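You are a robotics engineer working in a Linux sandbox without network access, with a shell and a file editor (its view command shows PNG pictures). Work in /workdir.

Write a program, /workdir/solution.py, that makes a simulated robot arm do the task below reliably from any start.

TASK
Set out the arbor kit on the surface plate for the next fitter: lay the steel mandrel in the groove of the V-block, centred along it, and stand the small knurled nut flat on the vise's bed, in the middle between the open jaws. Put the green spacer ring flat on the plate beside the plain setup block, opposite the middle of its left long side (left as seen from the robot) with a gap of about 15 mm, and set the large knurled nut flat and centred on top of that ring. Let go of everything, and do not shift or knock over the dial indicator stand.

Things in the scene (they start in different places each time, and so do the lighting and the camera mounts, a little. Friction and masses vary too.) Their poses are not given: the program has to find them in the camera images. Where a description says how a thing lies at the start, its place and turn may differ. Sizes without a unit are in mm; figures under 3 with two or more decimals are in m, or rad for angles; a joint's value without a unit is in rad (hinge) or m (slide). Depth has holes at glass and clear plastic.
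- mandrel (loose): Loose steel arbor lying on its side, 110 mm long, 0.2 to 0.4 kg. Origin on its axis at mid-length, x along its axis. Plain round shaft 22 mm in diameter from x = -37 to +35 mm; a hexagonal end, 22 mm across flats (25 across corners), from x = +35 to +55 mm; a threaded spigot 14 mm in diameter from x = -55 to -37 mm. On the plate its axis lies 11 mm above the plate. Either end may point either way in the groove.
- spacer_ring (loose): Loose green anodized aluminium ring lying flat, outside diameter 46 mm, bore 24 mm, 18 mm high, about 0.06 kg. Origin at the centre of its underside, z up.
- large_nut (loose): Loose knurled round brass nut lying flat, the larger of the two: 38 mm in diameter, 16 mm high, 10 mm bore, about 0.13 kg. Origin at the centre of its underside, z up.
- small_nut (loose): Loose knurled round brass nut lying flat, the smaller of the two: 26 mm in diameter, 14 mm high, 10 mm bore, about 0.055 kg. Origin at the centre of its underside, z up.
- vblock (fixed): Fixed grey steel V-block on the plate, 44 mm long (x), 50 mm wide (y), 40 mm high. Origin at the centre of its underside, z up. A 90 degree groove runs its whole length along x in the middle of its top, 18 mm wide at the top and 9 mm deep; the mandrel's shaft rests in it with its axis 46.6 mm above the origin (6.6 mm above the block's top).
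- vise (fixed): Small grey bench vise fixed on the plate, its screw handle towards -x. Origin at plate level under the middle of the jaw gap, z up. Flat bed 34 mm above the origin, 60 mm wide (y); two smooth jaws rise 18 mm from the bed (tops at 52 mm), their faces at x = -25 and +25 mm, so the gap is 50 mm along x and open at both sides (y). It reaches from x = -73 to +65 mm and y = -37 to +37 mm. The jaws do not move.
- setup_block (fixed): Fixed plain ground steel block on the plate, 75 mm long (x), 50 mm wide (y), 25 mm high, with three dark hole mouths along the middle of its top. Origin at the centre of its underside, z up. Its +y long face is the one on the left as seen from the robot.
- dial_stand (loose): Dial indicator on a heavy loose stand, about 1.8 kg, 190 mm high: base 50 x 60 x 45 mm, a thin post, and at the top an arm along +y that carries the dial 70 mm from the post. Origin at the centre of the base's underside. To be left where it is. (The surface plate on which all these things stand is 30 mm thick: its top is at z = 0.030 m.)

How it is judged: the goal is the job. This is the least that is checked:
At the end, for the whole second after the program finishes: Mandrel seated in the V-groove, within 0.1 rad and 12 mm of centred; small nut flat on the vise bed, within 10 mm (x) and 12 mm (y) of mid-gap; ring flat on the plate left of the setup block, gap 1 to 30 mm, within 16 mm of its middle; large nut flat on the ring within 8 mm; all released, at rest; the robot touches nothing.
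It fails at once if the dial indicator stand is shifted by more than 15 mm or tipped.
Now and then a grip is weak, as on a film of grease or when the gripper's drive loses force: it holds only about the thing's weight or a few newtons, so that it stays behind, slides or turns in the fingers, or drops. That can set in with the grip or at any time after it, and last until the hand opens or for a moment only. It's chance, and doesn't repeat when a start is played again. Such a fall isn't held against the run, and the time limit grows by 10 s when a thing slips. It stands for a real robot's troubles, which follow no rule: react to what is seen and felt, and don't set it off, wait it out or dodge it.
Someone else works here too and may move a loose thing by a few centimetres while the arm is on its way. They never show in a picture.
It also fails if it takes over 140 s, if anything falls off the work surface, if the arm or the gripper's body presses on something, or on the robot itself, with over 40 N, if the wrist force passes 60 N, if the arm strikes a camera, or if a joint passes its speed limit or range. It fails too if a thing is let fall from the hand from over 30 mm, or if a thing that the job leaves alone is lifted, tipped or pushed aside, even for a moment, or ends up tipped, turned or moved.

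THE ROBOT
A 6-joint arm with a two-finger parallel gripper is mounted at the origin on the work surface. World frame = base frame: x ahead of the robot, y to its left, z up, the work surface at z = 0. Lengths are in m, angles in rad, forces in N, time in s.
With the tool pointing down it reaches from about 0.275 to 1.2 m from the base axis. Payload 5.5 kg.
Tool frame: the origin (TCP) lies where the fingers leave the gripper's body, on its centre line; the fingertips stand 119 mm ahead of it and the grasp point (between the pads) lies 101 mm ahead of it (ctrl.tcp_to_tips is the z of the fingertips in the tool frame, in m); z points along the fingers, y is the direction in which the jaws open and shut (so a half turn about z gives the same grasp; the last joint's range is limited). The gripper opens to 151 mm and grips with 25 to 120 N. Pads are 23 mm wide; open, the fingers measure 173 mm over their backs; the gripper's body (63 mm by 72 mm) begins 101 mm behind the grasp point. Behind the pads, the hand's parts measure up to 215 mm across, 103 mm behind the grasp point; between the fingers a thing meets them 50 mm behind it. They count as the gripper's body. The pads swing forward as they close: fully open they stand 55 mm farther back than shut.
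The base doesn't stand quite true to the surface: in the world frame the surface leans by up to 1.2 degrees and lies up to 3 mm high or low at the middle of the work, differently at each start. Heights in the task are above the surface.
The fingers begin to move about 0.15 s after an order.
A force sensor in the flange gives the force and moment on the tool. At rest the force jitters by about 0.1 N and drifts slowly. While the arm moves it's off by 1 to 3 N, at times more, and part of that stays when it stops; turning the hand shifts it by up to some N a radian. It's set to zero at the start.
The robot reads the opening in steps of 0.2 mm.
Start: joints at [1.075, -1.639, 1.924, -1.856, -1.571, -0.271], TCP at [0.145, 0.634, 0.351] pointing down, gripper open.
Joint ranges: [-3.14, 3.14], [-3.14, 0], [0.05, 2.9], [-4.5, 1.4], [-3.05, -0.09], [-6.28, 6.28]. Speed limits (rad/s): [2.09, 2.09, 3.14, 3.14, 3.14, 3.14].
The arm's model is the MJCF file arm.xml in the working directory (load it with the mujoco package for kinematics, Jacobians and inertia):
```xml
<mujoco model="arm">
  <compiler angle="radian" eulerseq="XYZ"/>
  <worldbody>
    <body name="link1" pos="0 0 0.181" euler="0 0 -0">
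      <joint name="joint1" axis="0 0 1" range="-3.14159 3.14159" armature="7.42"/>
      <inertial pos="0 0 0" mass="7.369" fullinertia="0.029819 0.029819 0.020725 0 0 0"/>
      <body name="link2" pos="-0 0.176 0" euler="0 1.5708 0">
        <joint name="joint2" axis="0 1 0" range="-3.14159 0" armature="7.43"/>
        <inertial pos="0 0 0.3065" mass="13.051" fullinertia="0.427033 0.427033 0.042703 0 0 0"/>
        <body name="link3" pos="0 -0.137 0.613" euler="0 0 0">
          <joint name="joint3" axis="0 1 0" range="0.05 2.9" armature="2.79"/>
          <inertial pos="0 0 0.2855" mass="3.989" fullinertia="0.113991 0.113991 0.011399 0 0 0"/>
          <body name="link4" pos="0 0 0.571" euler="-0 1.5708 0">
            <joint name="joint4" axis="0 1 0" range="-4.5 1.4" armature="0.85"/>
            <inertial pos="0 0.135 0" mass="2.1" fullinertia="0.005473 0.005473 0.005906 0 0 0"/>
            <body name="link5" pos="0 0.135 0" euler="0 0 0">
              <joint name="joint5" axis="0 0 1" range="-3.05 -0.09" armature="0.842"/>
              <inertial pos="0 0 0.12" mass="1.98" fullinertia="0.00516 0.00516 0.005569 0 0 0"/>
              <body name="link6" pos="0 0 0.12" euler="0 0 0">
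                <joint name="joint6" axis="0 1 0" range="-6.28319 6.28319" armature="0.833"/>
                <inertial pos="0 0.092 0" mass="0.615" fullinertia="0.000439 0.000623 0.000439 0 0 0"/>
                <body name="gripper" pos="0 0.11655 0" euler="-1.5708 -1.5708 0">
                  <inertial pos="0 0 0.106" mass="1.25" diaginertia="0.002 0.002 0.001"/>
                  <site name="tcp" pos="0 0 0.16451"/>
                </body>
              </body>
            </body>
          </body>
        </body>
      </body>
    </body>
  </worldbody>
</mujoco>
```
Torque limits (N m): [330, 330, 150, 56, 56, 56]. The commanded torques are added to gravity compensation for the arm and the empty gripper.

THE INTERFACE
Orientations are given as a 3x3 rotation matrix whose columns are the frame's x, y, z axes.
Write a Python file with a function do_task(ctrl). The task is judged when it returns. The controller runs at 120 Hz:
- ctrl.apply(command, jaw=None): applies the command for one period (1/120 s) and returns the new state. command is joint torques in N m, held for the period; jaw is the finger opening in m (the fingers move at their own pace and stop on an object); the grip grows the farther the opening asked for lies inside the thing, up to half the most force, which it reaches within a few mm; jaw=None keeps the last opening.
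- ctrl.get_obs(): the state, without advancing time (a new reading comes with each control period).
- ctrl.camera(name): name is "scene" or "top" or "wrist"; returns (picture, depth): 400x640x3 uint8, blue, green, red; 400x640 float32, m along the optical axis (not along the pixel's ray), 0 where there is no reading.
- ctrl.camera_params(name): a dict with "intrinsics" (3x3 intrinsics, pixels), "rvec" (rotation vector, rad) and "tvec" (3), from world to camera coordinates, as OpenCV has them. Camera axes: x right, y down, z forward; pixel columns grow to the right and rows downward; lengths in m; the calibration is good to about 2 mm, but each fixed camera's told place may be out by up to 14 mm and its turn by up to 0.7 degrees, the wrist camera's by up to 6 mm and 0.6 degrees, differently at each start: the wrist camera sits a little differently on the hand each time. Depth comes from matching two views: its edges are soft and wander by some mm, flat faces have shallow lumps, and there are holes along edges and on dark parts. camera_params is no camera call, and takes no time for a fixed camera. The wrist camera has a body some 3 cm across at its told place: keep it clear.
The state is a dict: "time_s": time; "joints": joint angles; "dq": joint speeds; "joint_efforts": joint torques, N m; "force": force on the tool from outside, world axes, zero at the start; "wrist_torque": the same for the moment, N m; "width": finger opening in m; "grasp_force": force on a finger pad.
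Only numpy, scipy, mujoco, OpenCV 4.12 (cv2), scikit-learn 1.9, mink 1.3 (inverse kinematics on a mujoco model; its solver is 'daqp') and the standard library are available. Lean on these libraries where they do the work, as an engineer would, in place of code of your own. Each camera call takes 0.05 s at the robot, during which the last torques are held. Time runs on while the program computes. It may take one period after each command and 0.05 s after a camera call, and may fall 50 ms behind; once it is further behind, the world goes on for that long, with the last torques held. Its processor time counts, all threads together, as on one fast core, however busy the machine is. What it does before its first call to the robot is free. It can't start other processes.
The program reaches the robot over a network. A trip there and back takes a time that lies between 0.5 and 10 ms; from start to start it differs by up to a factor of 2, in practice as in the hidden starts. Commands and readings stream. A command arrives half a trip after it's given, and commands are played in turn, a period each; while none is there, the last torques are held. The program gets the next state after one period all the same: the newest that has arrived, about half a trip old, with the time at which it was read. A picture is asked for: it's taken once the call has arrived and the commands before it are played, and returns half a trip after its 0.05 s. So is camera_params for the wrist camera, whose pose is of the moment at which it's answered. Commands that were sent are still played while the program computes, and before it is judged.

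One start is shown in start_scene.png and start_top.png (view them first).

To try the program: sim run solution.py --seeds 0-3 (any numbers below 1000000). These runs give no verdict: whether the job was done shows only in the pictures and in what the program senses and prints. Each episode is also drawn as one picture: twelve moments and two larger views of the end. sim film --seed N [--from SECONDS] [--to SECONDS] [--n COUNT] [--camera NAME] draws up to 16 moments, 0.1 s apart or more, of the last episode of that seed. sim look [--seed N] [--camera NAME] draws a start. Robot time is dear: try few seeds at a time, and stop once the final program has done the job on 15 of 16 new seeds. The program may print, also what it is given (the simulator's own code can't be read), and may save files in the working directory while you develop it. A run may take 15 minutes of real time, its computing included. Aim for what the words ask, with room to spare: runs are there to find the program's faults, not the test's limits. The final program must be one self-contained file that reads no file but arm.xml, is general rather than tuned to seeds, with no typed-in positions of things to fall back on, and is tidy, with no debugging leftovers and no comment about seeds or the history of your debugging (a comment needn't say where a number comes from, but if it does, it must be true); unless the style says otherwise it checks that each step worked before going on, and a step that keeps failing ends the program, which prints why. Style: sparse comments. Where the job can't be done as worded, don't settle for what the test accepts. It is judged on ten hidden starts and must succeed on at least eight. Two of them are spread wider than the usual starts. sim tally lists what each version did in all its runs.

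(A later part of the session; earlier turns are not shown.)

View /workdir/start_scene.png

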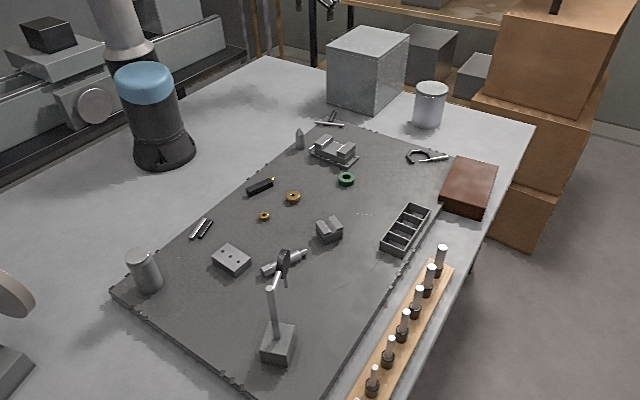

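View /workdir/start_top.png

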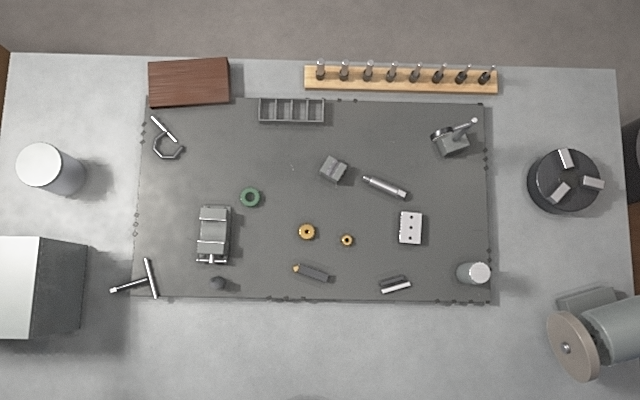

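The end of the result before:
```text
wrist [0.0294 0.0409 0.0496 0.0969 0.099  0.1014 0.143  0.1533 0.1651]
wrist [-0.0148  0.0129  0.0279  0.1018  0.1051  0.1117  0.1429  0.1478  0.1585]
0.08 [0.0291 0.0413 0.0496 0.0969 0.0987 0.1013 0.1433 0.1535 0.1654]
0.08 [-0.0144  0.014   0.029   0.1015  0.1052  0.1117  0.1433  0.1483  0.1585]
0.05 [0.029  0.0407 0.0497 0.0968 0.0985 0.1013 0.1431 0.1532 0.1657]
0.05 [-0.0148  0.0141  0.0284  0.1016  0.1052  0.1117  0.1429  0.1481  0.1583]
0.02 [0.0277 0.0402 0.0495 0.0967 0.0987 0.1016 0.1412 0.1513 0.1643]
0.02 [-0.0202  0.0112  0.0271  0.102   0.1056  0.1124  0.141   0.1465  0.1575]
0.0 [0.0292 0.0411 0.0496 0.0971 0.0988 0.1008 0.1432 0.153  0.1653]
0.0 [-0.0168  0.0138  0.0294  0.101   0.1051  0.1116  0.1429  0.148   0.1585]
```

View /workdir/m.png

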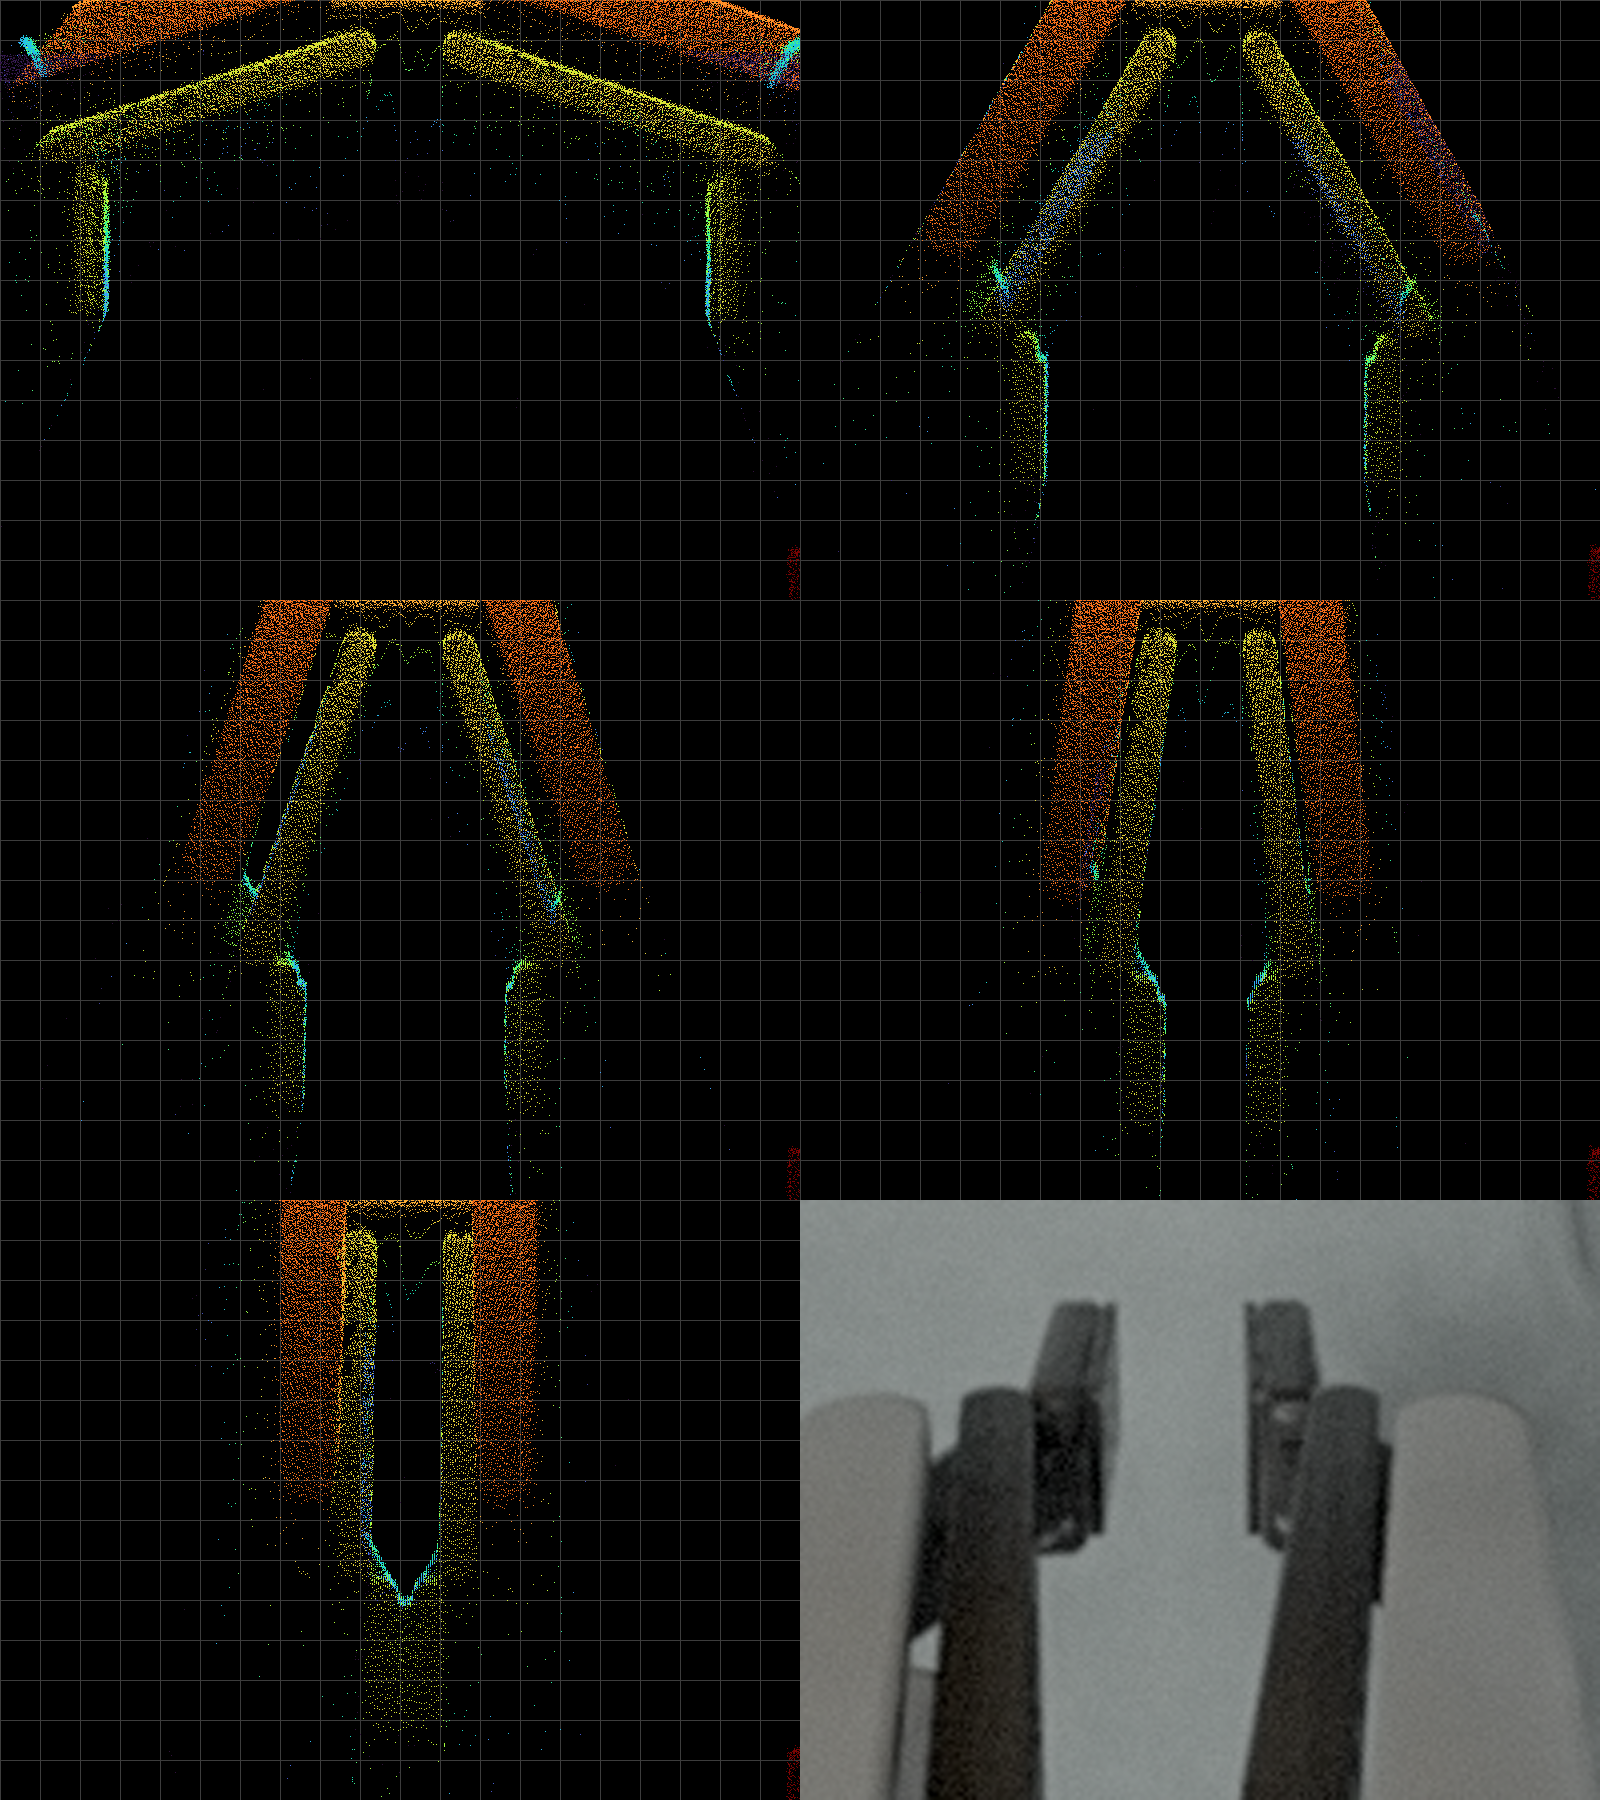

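```bash
cd /workdir; cat > cap1.py <<'E'
import numpy as np, pickle, mujoco, mink, cv2, time
from scipy.interpolate import CubicSpline
DT=1/120
def down(yaw):
    c,s=np.cos(yaw),np.sin(yaw); return np.array([[c,s,0],[s,-c,0],[0,0,-1.]])
class Arm:
    def __init__(s,ctrl):
        s.m=mujoco.MjModel.from_xml_path('arm.xml'); s.m.opt.gravity[:]=0; s.d=mujoco.MjData(s.m)
        s.cfg=mink.Configuration(s.m); s.task=mink.FrameTask('tcp','site',1.,1.)
        s.c=ctrl; s.o=ctrl.get_obs(); s.q=np.array(s.o['joints']); s.I=np.zeros(6); s.log=[]; s.M=np.zeros((6,6))
        s.p,R=s.fk(s.q); s.yaw=np.arctan2(R[1,0],R[0,0]); s.jaw=None
    def fk(s,q):
        s.d.qpos[:]=q; mujoco.mj_kinematics(s.m,s.d); return s.d.site_xpos[0].copy(),s.d.site_xmat[0].reshape(3,3).copy()
    def ik(s,p,yaw,q):
        s.cfg.update(q); s.task.set_target(mink.SE3.from_rotation_and_translation(mink.SO3.from_matrix(down(yaw)),p))
        for i in range(3): s.cfg.integrate_inplace(mink.solve_ik(s.cfg,[s.task],1.,'daqp',damping=1e-8,limits=[]),1.)
        return s.cfg.q.copy()
    def step(s,q,v=np.zeros(6),a=np.zeros(6)):
        o=s.o; s.d.qpos[:]=q; s.d.qvel[:]=v; mujoco.mj_forward(s.m,s.d); mujoco.mj_fullM(s.m,s.d,s.M) if not hasattr(s.d,'qM') else mujoco.mj_fullM(s.m,s.M,s.d.qM)
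        e=q-v*.01-o['joints']; s.I+=s.M@e*1200*DT
        tau=s.M@(a+280*e+28*(v-a*.01-o['dq']))+s.d.qfrc_bias+s.I
        s.o=s.c.apply(tau,jaw=s.jaw); s.q=q
        s.log.append(np.r_[o['time_s'],q,v,a,o['joints'],o['dq'],tau,s.d.qfrc_bias+s.M@a,o['force'],o['width'],o['grasp_force']])
    def hold(s,T):
        for i in range(int(T/DT)): s.step(s.q)
    def move(s,p,yaw,T):
        p=np.array(p);Q=[s.q];U=np.linspace(0,1,15);t0=time.process_time()
        for u in U[1:]: Q.append(s.ik(s.p+(p-s.p)*u,s.yaw+(yaw-s.yaw)*u,Q[-1]))
        sp=CubicSpline(U,Q);n=int(T/DT);s.tik=time.process_time()-t0
        for i in range(1,n+1):
            t=i/n;u=t**3*(10-15*t+6*t*t);du=30*t*t*(1-t)**2/T;ddu=60*t*(1-t)*(1-2*t)/T/T
            s.step(sp(u),sp(u,1)*du,sp(u,2)*du*du+sp(u,1)*ddu)
        s.p,s.yaw=p,yaw
def do_task(ctrl):
    A=Arm(ctrl);D={'views':[]};print(mujoco.__version__)
    D['top']=[(*ctrl.camera('top'),ctrl.camera_params('top')) for i in range(3)]
    def snap():
        A.hold(.4); im,dep=ctrl.camera('wrist'); cp=ctrl.camera_params('wrist'); o=ctrl.get_obs()
        p,R=A.fk(o['joints']);Rc=cv2.Rodrigues(cp['rvec'])[0]
        print(round(o['time_s'],2),np.round((p-A.p)*1e3,2),np.round(R.T@(-Rc.T@cp['tvec']-p)*1e3,2),np.round(o['force'],2),A.tik)
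        D['views'].append((im,dep,cp,p,R,o['width']))
    A.jaw=.07
    A.move([.15,.63,.45],A.yaw,.7)
    A.move([.49,.23,.42],0,2);snap()
    A.move([.49,.23,.25],0,1);snap()
    A.move([.49,.23,.25],np.pi/2,1.2);snap()
    A.move([.49,.23,.25],np.pi,1.2);snap()
    A.move([.67,.10,.26],0,2.2);snap()
    A.move([.62,.31,.24],0,1.2);snap()
    A.move([.5,.16,.22],0,1.2);snap()
    A.move([.5,.02,.22],0,1.2);snap()
    A.move([.66,-.14,.24],0,1.2);snap()
    A.move([.60,-.26,.28],np.pi/2,1.4);snap()
    A.jaw=0.
    A.move([.56,-.05,.24],0,1.4);snap()
    A.move([.56,-.05,.165],0,.8);snap()
    f0=A.o['force'][2]
    while A.o['force'][2]-f0<4 and A.p[2]>.135:
        A.p[2]-=.015*DT;q=A.ik(A.p,0,A.q);A.step(q,(q-A.q)/DT)
    print('touch',A.fk(A.o['joints'])[0],A.p);A.hold(.3);print(A.o['force'])
    A.move([.56,-.05,.2],0,.6)
    D['log']=np.array(A.log);pickle.dump(D,open('d/cap1.pkl','wb'))
E
python - <<'E'
import mujoco;print(mujoco.__version__,mujoco.mj_fullM.__doc__, hasattr(mujoco.MjData(mujoco.MjModel.from_xml_path('/workdir/arm.xml')),'qM'))
E
```

```text
3.10.0 mj_fullM(m: mujoco._structs.MjModel, d: mujoco._structs.MjData, dst: typing.Annotated[numpy.typing.NDArray[numpy.float64], "[m, n]", "flags.writeable", "flags.c_contiguous"]) -> None

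Convert sparse inertia matrix into full (i.e. dense) matrix.
 True
```

```bash
cd /workdir; sed -i "s/mujoco.mj_fullM(s.m,s.d,s.M) if.*/mujoco.mj_fullM(s.m,s.d,s.M)/" cap1.py; sim run cap1.py --seeds 0
cat > v1.py <<'E'
import pickle,cv2,numpy as np
np.set_printoptions(precision=3,suppress=True,linewidth=150)
D=pickle.load(open('d/cap1.pkl','rb'));L=D['log']
t,q,v,a,qm,vm,tau,ff,F=L[:,0],*[L[:,1+6*i:7+6*i] for i in range(7)],L[:,43:46]
print('maxerr',abs(q-v*.01-qm).max(0)*1e3, np.unique(np.round(np.diff(t),3),return_counts=True))
for j in range(6):
    k=abs(v[:,j])>.03;A=np.c_[np.sign(v[k,j]),v[k,j],a[k,j],np.ones(k.sum())];r=(tau-ff)[k,j]
    if k.sum()>10:x=np.linalg.lstsq(A,r,rcond=None)[0];print(j,x,np.std(r-A@x))
def plot(Y,sc):
    im=np.full((220,1600,3),255,'u1');cv2.line(im,(0,110),(1600,110),(200,200,200))
    for j in range(Y.shape[1]):cv2.polylines(im,[np.c_[t/t[-1]*1600,110-Y[:,j]/sc*110].astype('i4')],0,[(255,0,0),(0,160,0),(0,0,255),(0,160,160),(160,0,160),(0,0,0)][j])
    return im
cv2.imwrite('p.png',np.vstack([plot(q-v*.01-qm,.005),plot(tau-ff,25),plot(F,10),plot(v,2)]))
def cloud(dep,c):
    K=c['intrinsics'];R=cv2.Rodrigues(c['rvec'])[0]
    v,u=np.mgrid[:400,:640]
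    P=np.dstack([(u-K[0,2])/K[0,0]*dep,(v-K[1,2])/K[1,1]*dep,dep])
    return (P-c['tvec'])@R
out=[]
for im,dep,cp,p,R,w in D['views']:
    P=cloud(dep,cp);z=cv2.applyColorMap(np.clip((P[...,2]-.02)/.07*255,0,255).astype('u1'),cv2.COLORMAP_TURBO);z[dep==0]=0
    out.append(np.hstack([im,z]))
cv2.imwrite('m.png',np.vstack([out[i] for i in (0,1,3,4)]));cv2.imwrite('m2.png',np.vstack([out[i] for i in (5,6,8,9)]))
a,b=D['top'][0][1],D['top'][1][1];k=(a>0)&(b>0);k[:120]=0;k[290:]=0;print(np.median(abs(a-b)[k]))
E
python v1.py
```

View /workdir/p.png

View /workdir/m.png

View /workdir/m2.png

```text
seed 0: ran (25.47 s, 0.05 s of it while the program computed)
  peaks (forces smoothed over 0.04 s; joint_speed as a share of its limit): {'wrist_N': 10.39, 'joint_speed': 0.79}
  printed:
    3.10.0
    3.3 [0.06 0.05 0.02] [  88.77   10.06 -104.21] [ 8.43 -9.72 -0.46] 0.0
    4.76 [-0.13 -0.05 -0.19] [  88.77   10.06 -104.21] [  8.72 -10.02  -0.1 ] 0.00400061499999993
    6.41 [-0.03 -0.01 -0.03] [  88.77   10.06 -104.21] [-2.2   0.44 -0.16] 0.003943796000000055
    8.06 [-0.01  0.01 -0.02] [  88.77   10.06 -104.21] [-12.07 -10.41  -0.26] 0.0036621330000000674
    10.71 [-0.03  0.06 -0.01] [  88.77   10.06 -104.21] [ 8.43 -9.76 -0.17] 0.0
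    12.36 [-0.03  0.05  0.02] [  88.77   10.05 -104.21] [  9.03 -10.21  -0.63] 0.002877149999999995
    14.01 [-0.04  0.06 -0.07] [  88.77   10.06 -104.21] [ 8.32 -9.34  0.3 ] 0.0018551360000000905
    15.67 [-0.08  0.05 -0.05] [  88.77   10.06 -104.21] [ 8.47 -9.85 -0.17] 0.0019655290000000214
    17.32 [-0.01  0.    0.01] [  88.77   10.05 -104.21] [ 8.68 -9.95 -0.44] 0.001820610999999861
    19.17 [0.03 0.02 0.04] [  88.77   10.06 -104.21] [-2.05  0.81 -0.35] 0.0035517909999998043
    21.02 [ 0.01 -0.03 -0.04] [  88.77   10.06 -104.21] [ 8.58 -9.86  0.25] 0.006398302000000022
    22.27 [0.03 0.01 0.03] [  88.77   10.05 -104.21] [ 8.66 -9.35  0.5 ] 0.003591619000000046
    touch [ 0.56000088 -0.05001272  0.15077069] [ 0.56    -0.05     0.15075]
    [ 6.90023127 -8.96849653  2.89986314]
seed 0 drawn, picture: /workdir/pics/film_2_0.png
1 run
maxerr [0.559 0.5   0.473 1.332 0.308 3.229] (array([0.008, 0.058, 0.067, 0.158]), array([2788,   10,    2,    1]))
0 [-0.096  5.624 -0.079  0.017] 0.34368297396128283
1 [-0.069  5.894 -0.098 -0.011] 0.431732312488808
2 [-0.082  2.579 -0.08  -0.014] 0.23223655444552135
3 [-0.006  0.73  -0.025  0.   ] 0.05836204822757483
5 [-0.05   0.62  -0.016 -0.004] 0.06585228545905976
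0.0023220778
```

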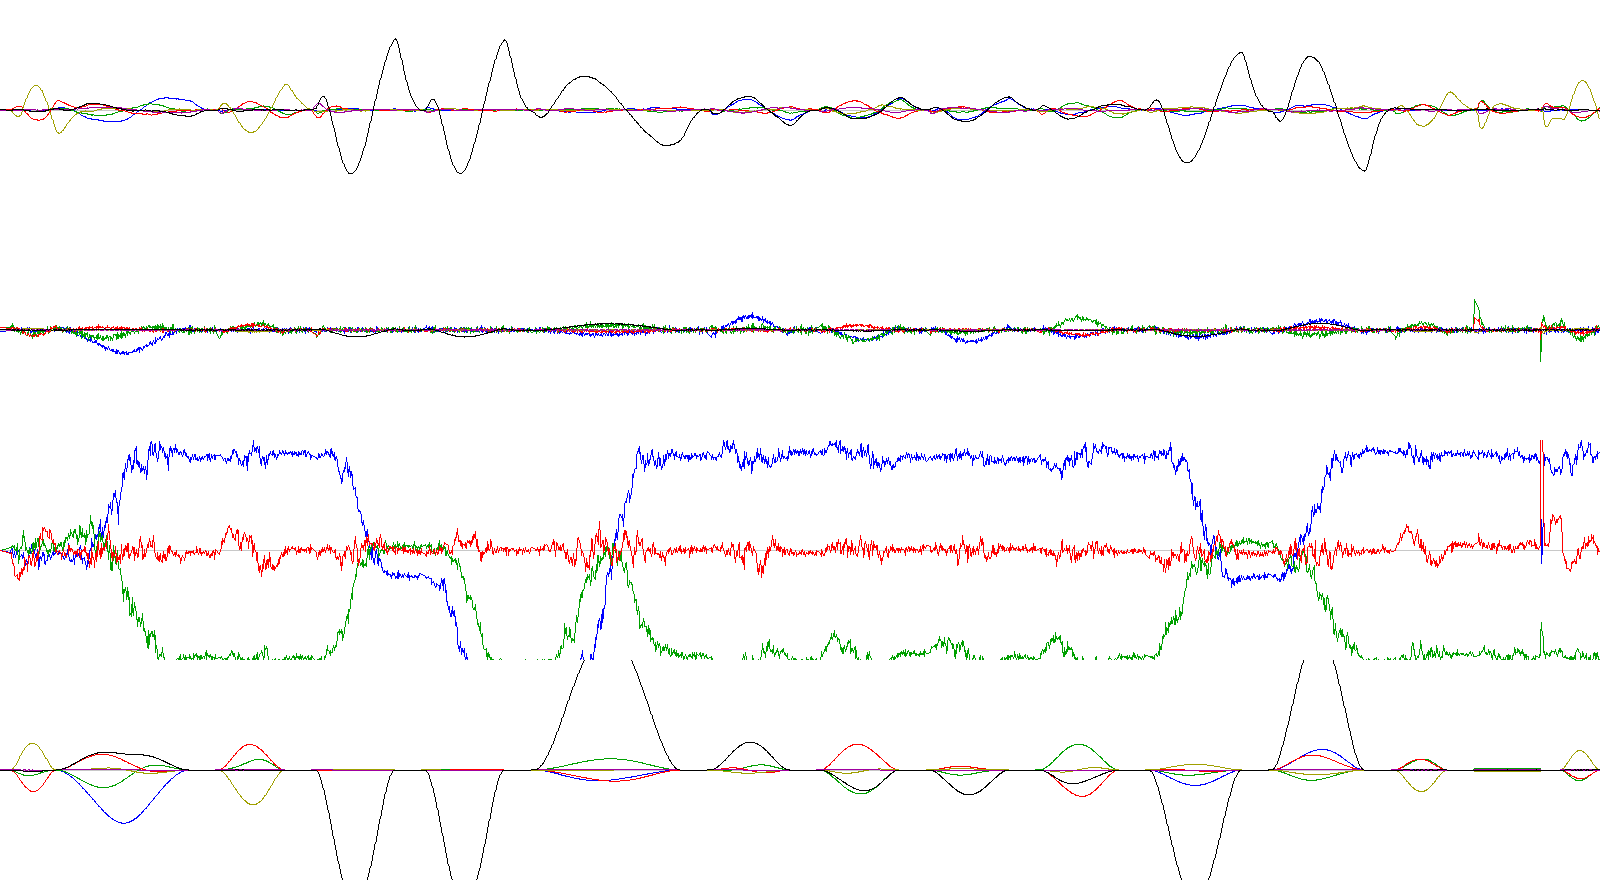

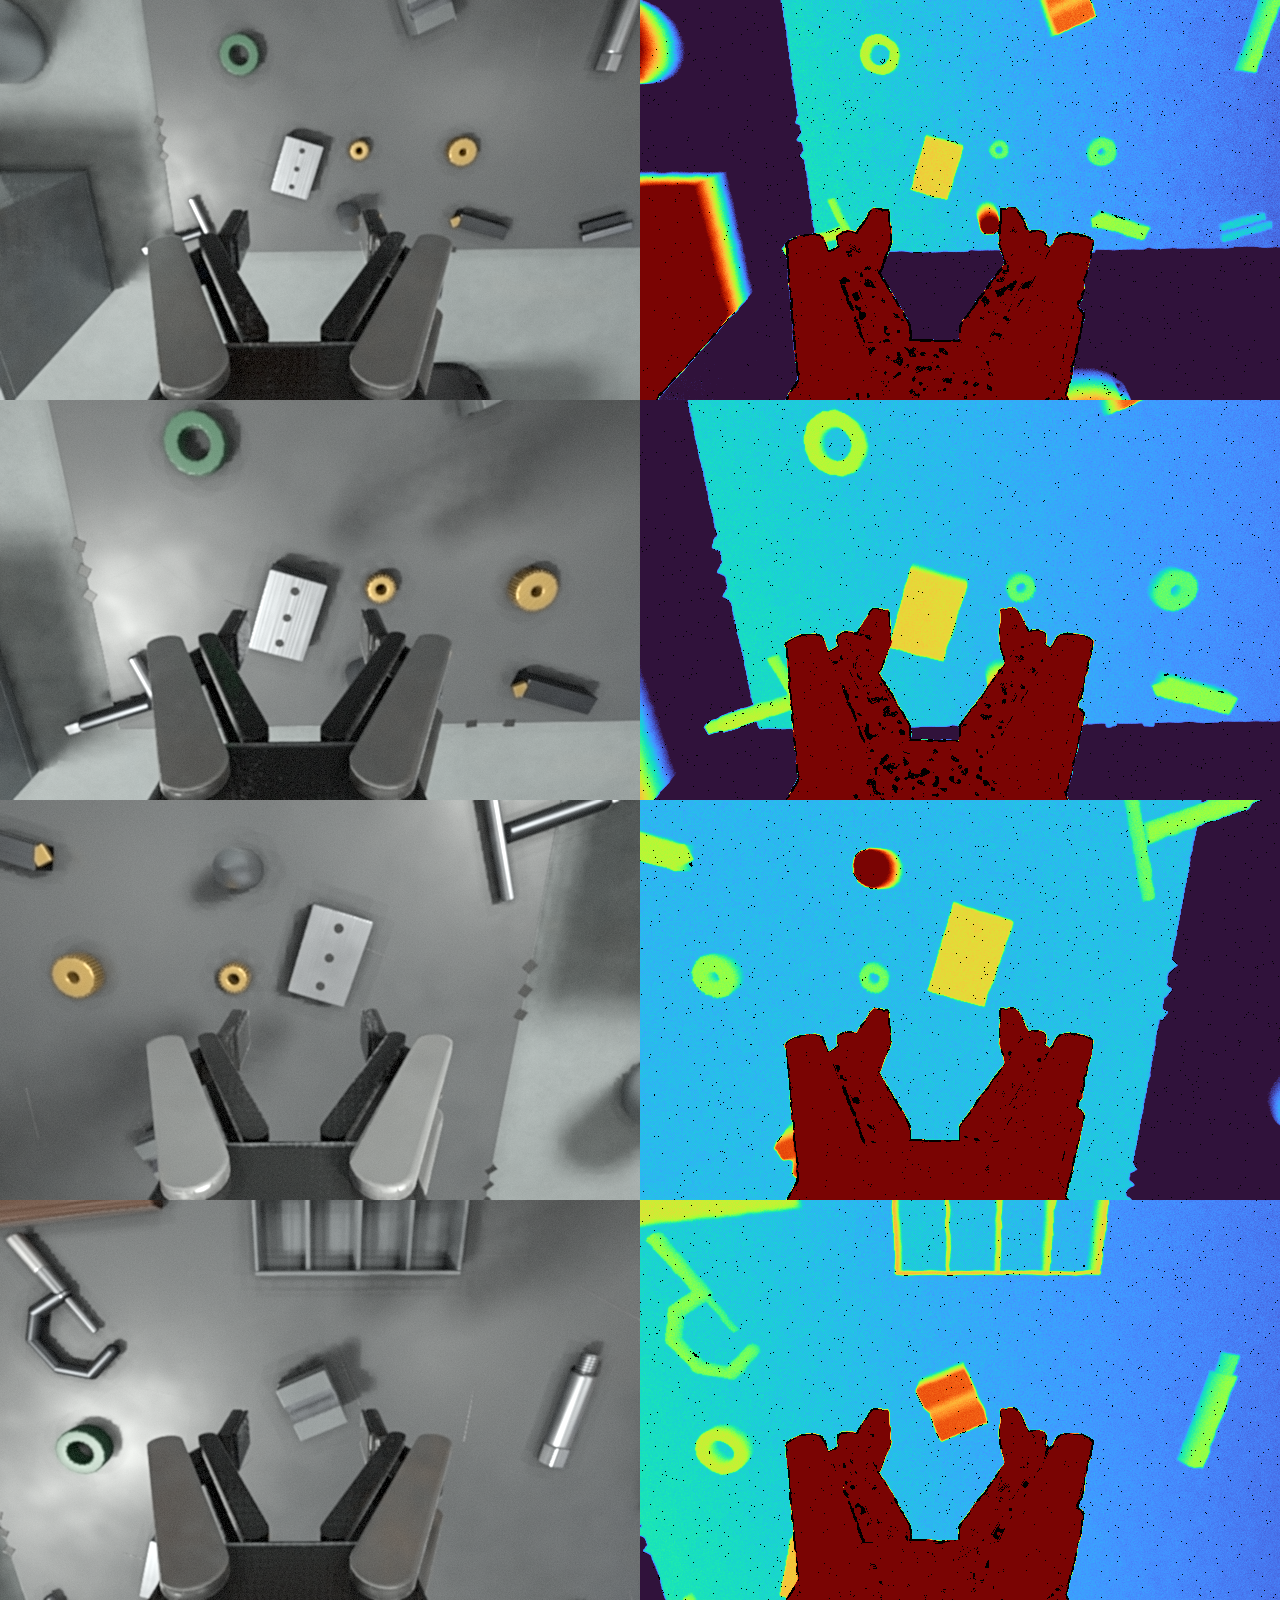

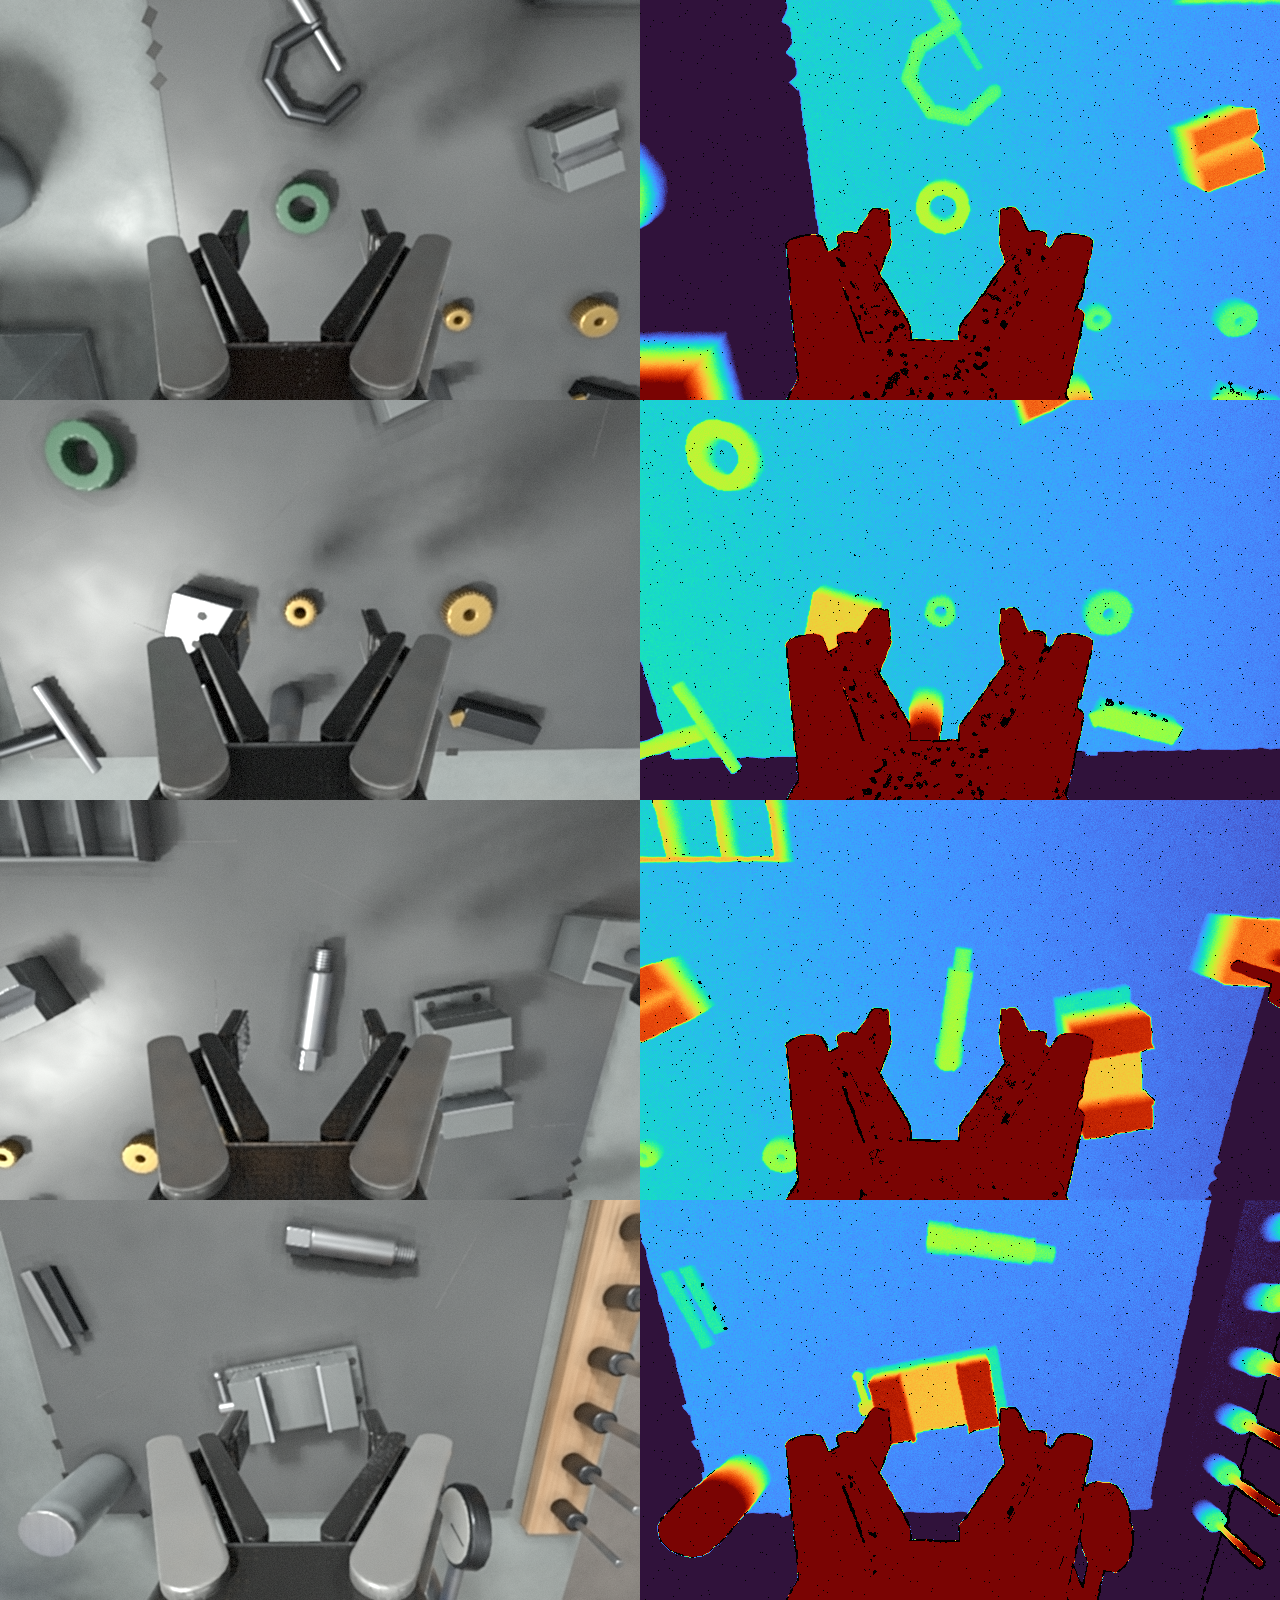

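```bash
cd /workdir; cat > v2.py <<'E'
import pickle,cv2,numpy as np
np.set_printoptions(precision=4,suppress=True,linewidth=150)
D=pickle.load(open('d/cap1.pkl','rb'))
def cloud(dep,c):
    K=c['intrinsics'];R=cv2.Rodrigues(c['rvec'])[0]
    v,u=np.mgrid[:400,:640]
    P=np.dstack([(u-K[0,2])/K[0,0]*dep,(v-K[1,2])/K[1,1]*dep,dep])
    return (P-c['tvec'])@R
def plane(P):
    Q=P[(P[:,0]>.37)&(P[:,0]<.8)&(abs(P[:,1])<.39)&(P[:,2]<.1)];A=np.c_[Q[:,0]-.56,Q[:,1]+.05,np.ones(len(Q))];x=np.array([0,0,np.median(Q[:,2])])
    for t in(.015,.008,.004,.003,.003):
        k=abs(Q[:,2]-A@x)<t;x=np.linalg.lstsq(A[k],Q[k,2],rcond=None)[0]
    return x,np.std((Q[:,2]-A@x)[k])
def hm(P,x,c,half,res):
    h=P[:,2]-(P[:,0]-.56)*x[0]-(P[:,1]+.05)*x[1]-x[2];n=int(2*half/res)
    i=((c[0]+half-P[:,0])/res).astype(int);j=((c[1]+half-P[:,1])/res).astype(int);k=(i>=0)&(i<n)&(j>=0)&(j<n)&(h<.07)
    H=np.full((n,n),-1.);np.maximum.at(H,(i[k],j[k]),h[k])
    z=cv2.applyColorMap(np.clip((H+.005)/.065*255,0,255).astype('u1'),cv2.COLORMAP_TURBO);z[H<-.5]=0;return z,h
out=[];res=[]
for n,(im,dep,cp,p,R,w) in enumerate(D['views']):
    P=cloud(dep,cp)[dep>0];x,s=plane(P);print(n,p,x,s,'under',x@[p[0]-.56,p[1]+.05,1])
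    z,h=hm(P,x,p,.1,.001)
    if n in(1,3,4,5,6,7,8,9):out.append(cv2.resize(z,(400,400),interpolation=0))
    k=(abs(h-.025)<.002)&(np.hypot(P[:,0]-.49,P[:,1]-.25)<.06)
    if n<4:print('  block',cv2.minAreaRect((P[k,:2]*1e3).astype('f4')),np.median(h[k]))
    if n in(0,1,3,10):
        hh=np.zeros((400,640));hh[dep>0]=h;res.append(cv2.applyColorMap(np.clip(hh/.003*128+128,0,255).astype('u1'),cv2.COLORMAP_TURBO))
dep=np.array([t[1] for t in D['top']]);dep=dep.sum(0)/np.maximum((dep>0).sum(0),1)
P=cloud(dep,D['top'][0][2])[dep>0];x,s=plane(P);print(x,s)
z,h=hm(P,x,(.6,0),.5,.003)
cv2.imwrite('m.png',np.vstack([np.hstack(out[:4]),np.hstack(out[4:]),cv2.resize(z[70:270],(1600,960),interpolation=0)]))
cv2.imwrite('m2.png',np.vstack([np.hstack(res[:2]),np.hstack(res[2:])]))
E
python v2.py
```

View /workdir/m.png

View /workdir/m2.png

```text
0 [0.4901 0.23   0.42  ] [-0.0038  0.0199  0.0324] 0.0009253336733492892 under 0.038260015024034685
  block ((463.201416015625, 248.37258911132812), (48.37471389770508, 69.1943359375), 73.20455169677734) 0.024784095637418457
1 [0.4899 0.2299 0.2498] [-0.0043  0.0196  0.032 ] 0.0007483202740708654 under 0.03776098714879033
  block ((465.645751953125, 254.45584106445312), (65.08390808105469, 70.43155670166016), 73.80136108398438) 0.024839425613927643
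2 [0.49 0.23 0.25] [-0.0095  0.0079  0.0351] 0.0007606028498292719 under 0.03794030333216582
  block ((464.6025085449219, 245.1835479736328), (50.10208511352539, 73.1715087890625), 73.4799575805664) 0.024826387469026268
3 [0.49 0.23 0.25] [0.0022 0.0024 0.0374] 0.0007294420334031883 under 0.037917053048557185
  block ((486.10845947265625, 251.9368896484375), (112.73856353759766, 74.75662994384766), 10.080522537231445) 0.02480475606735569
4 [0.67   0.1001 0.26  ] [-0.0029  0.0197  0.0339] 0.0008408267332732622 under 0.036507656656593945
5 [0.62 0.31 0.24] [-0.0039  0.0198  0.0318] 0.0007337960398327436 under 0.03872137569668474
6 [0.5    0.1601 0.2199] [-0.0042  0.0199  0.0326] 0.0007214317494950402 under 0.03702689996615611
7 [0.4999 0.02   0.2199] [-0.0041  0.0199  0.0339] 0.0007231893211080195 under 0.035493472276677436
8 [ 0.66 -0.14  0.24] [-0.0032  0.0201  0.0359] 0.0007936600169648248 under 0.03375009521610026
9 [ 0.6  -0.26  0.28] [-0.0095  0.0079  0.0346] 0.0007859215512388866 under 0.032551530579819674
10 [ 0.56 -0.05  0.24] [-0.004   0.0198  0.0347] 0.0007394246064091464 under 0.03472715721214077
11 [ 0.56  -0.05   0.165] [-0.0038  0.0198  0.0346] 0.0006725305781088832 under 0.0346233394646392
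[-0.0037  0.0135  0.0349] 0.0013285156914032254
```

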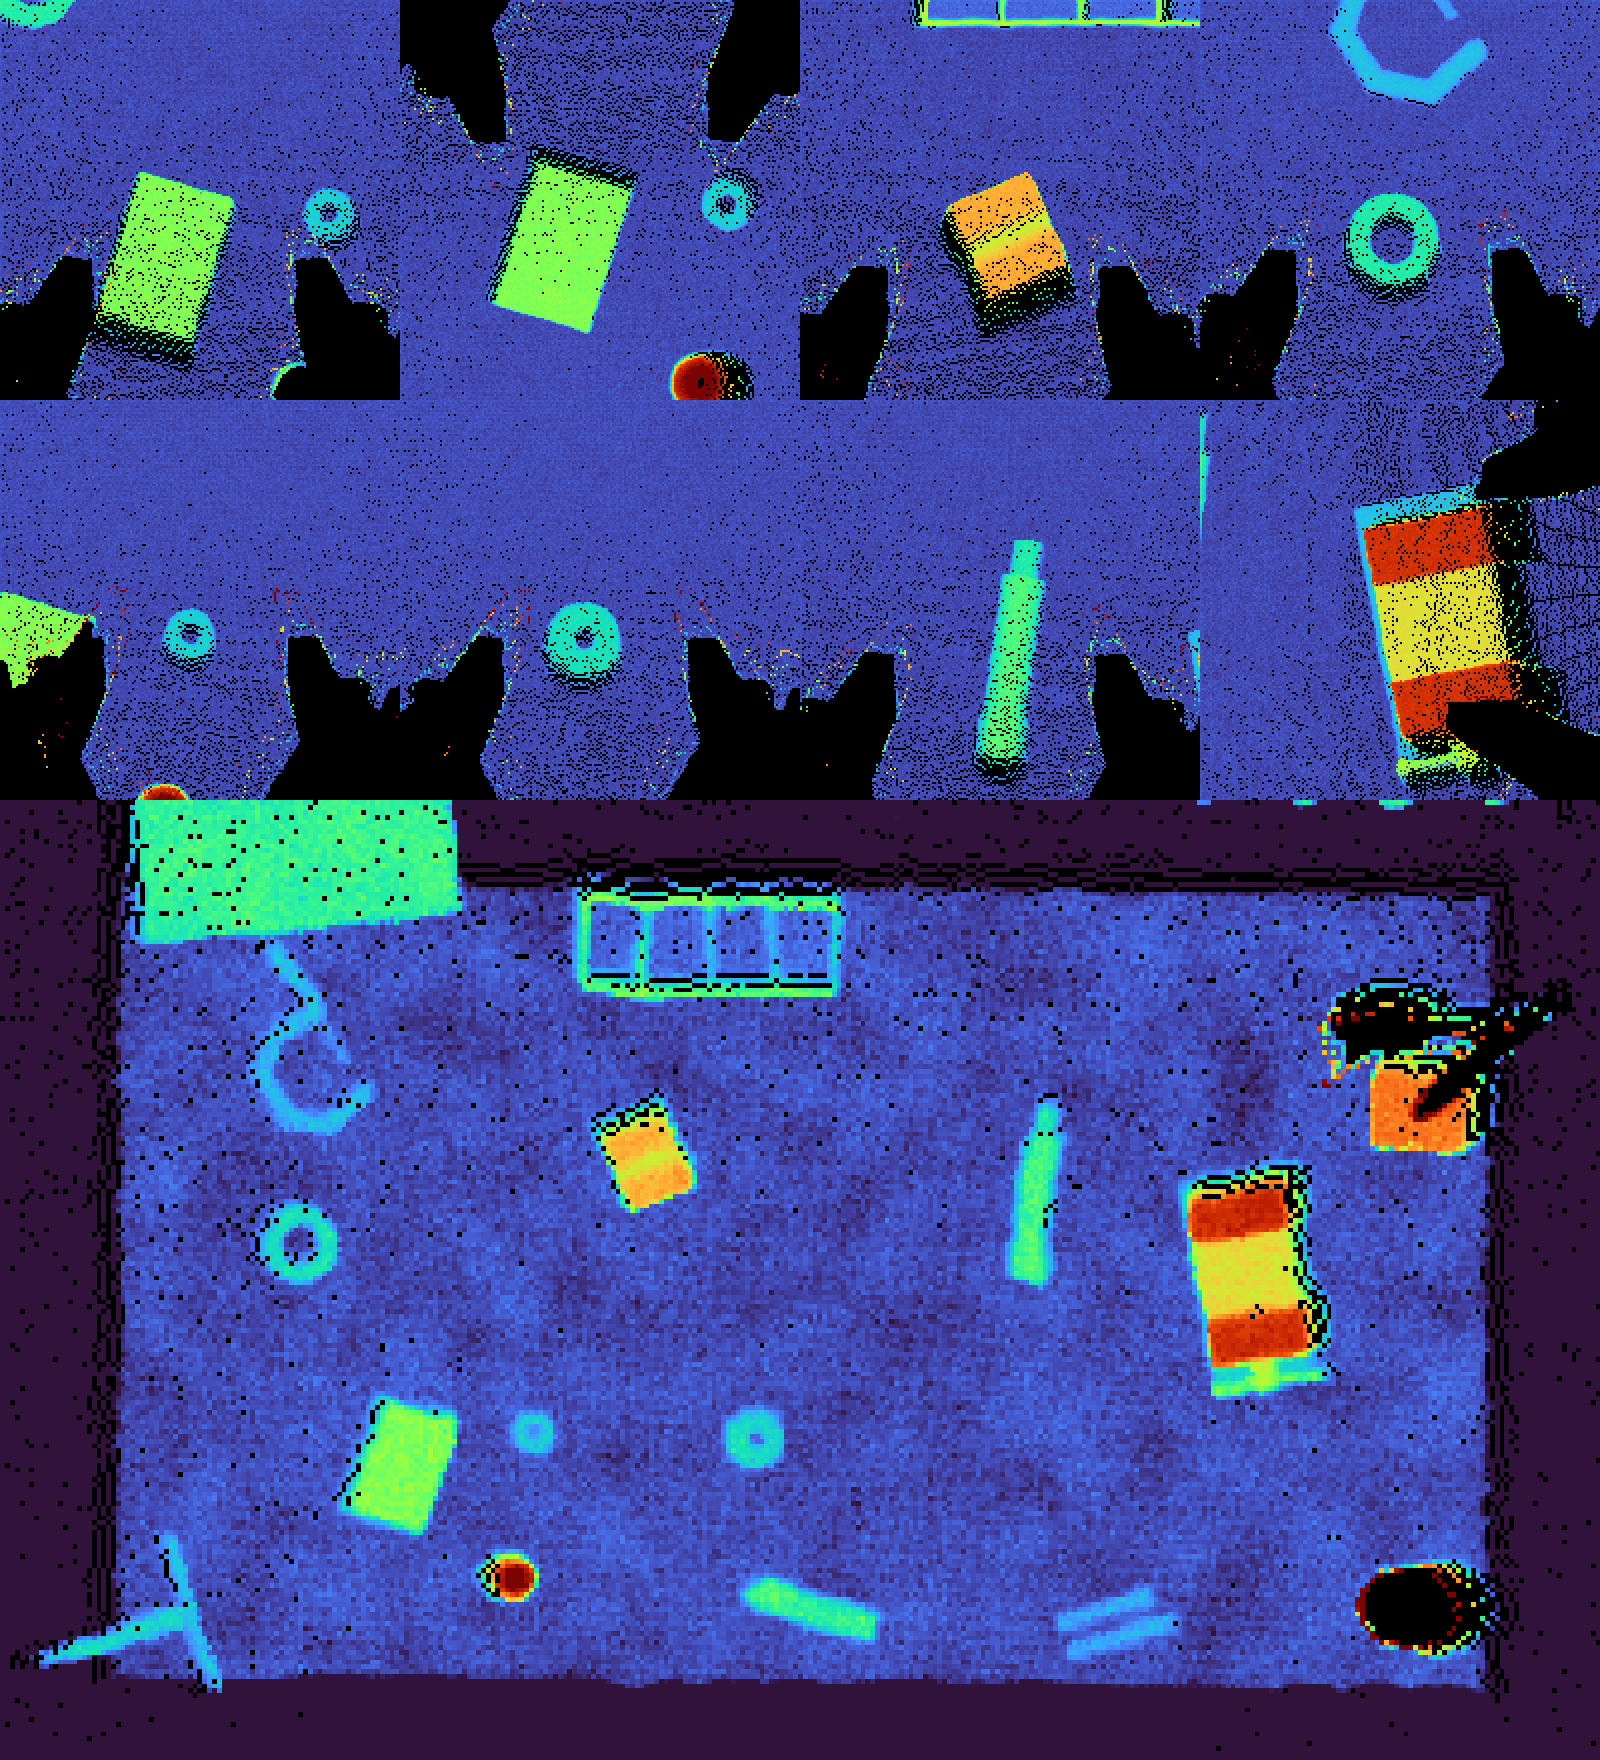

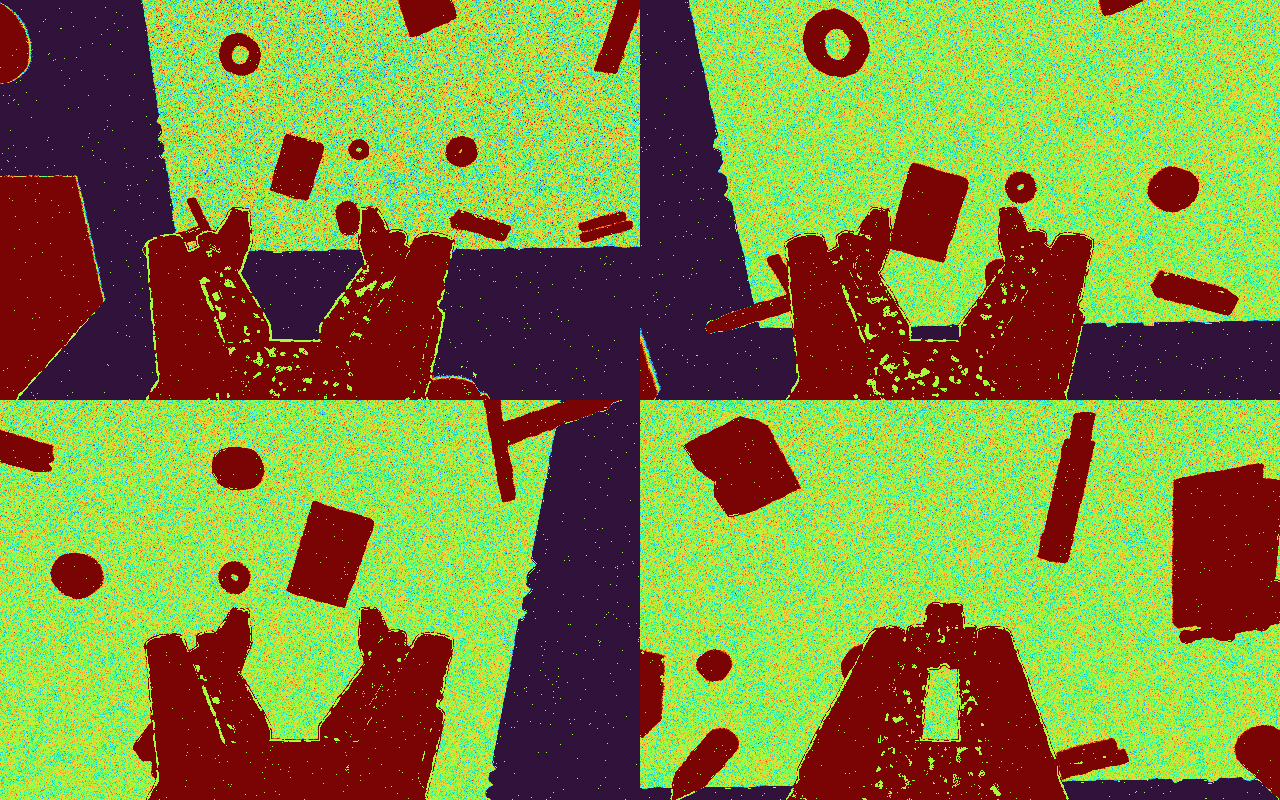

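```bash
cd /workdir; mkdir -p d/top; cat > cap2.py <<'E'
import pickle,os
def do_task(ctrl):
    D=[(*ctrl.camera('top'),ctrl.camera_params('top')) for i in range(3)]
    pickle.dump(D,open('d/top/%d.pkl'%int(abs(D[0][2]['tvec'][2])*1e6),'wb'))
E
time sim run cap2.py --seeds 1-20 | tail -3; ls d/top | wc -l
cat >> v2.py <<'E'
im,dep,cp,p,R,w=D['views'][9];P=cloud(dep,cp)[dep>0];x,s=plane(P);z,h=hm(P,x,p,.1,.001)
k=(abs(h-.034)<.0015)&(np.hypot(P[:,0]-.6,P[:,1]+.27)<.04);c=np.median(P[k,:2],0);a=np.radians(10.5)
L=(P[:,:2]-c)@np.array([[np.cos(a),-np.sin(a)],[np.sin(a),np.cos(a)]]);im=np.zeros((800,1200,3),'u1')
for i in range(25):cv2.line(im,(50*i,0),(50*i,800),(70,70,70));cv2.line(im,(0,50*i),(1200,50*i),(70,70,70))
k=(abs(L[:,0])<.1)&(abs(L[:,1])<.045)&(h<.07)&(h>-.002);im[(390-h[k]*5000).astype(int)//1,(600+L[k,0]*5000).astype(int)]=255;im[(780-h[k]*5000).astype(int),(600+L[k,1]*5000).astype(int)]=255
cv2.imwrite('m.png',im)
E
python v2.py >/dev/null
```

View /workdir/m.png

```text
seed 20: ran (1.45 s)
  peaks (forces smoothed over 0.04 s; joint_speed as a share of its limit): {'wrist_N': 0.49, 'joint_speed': 0.0}
20 run
20

real	0m23.012s
user	0m0.060s
sys	0m0.023s
```

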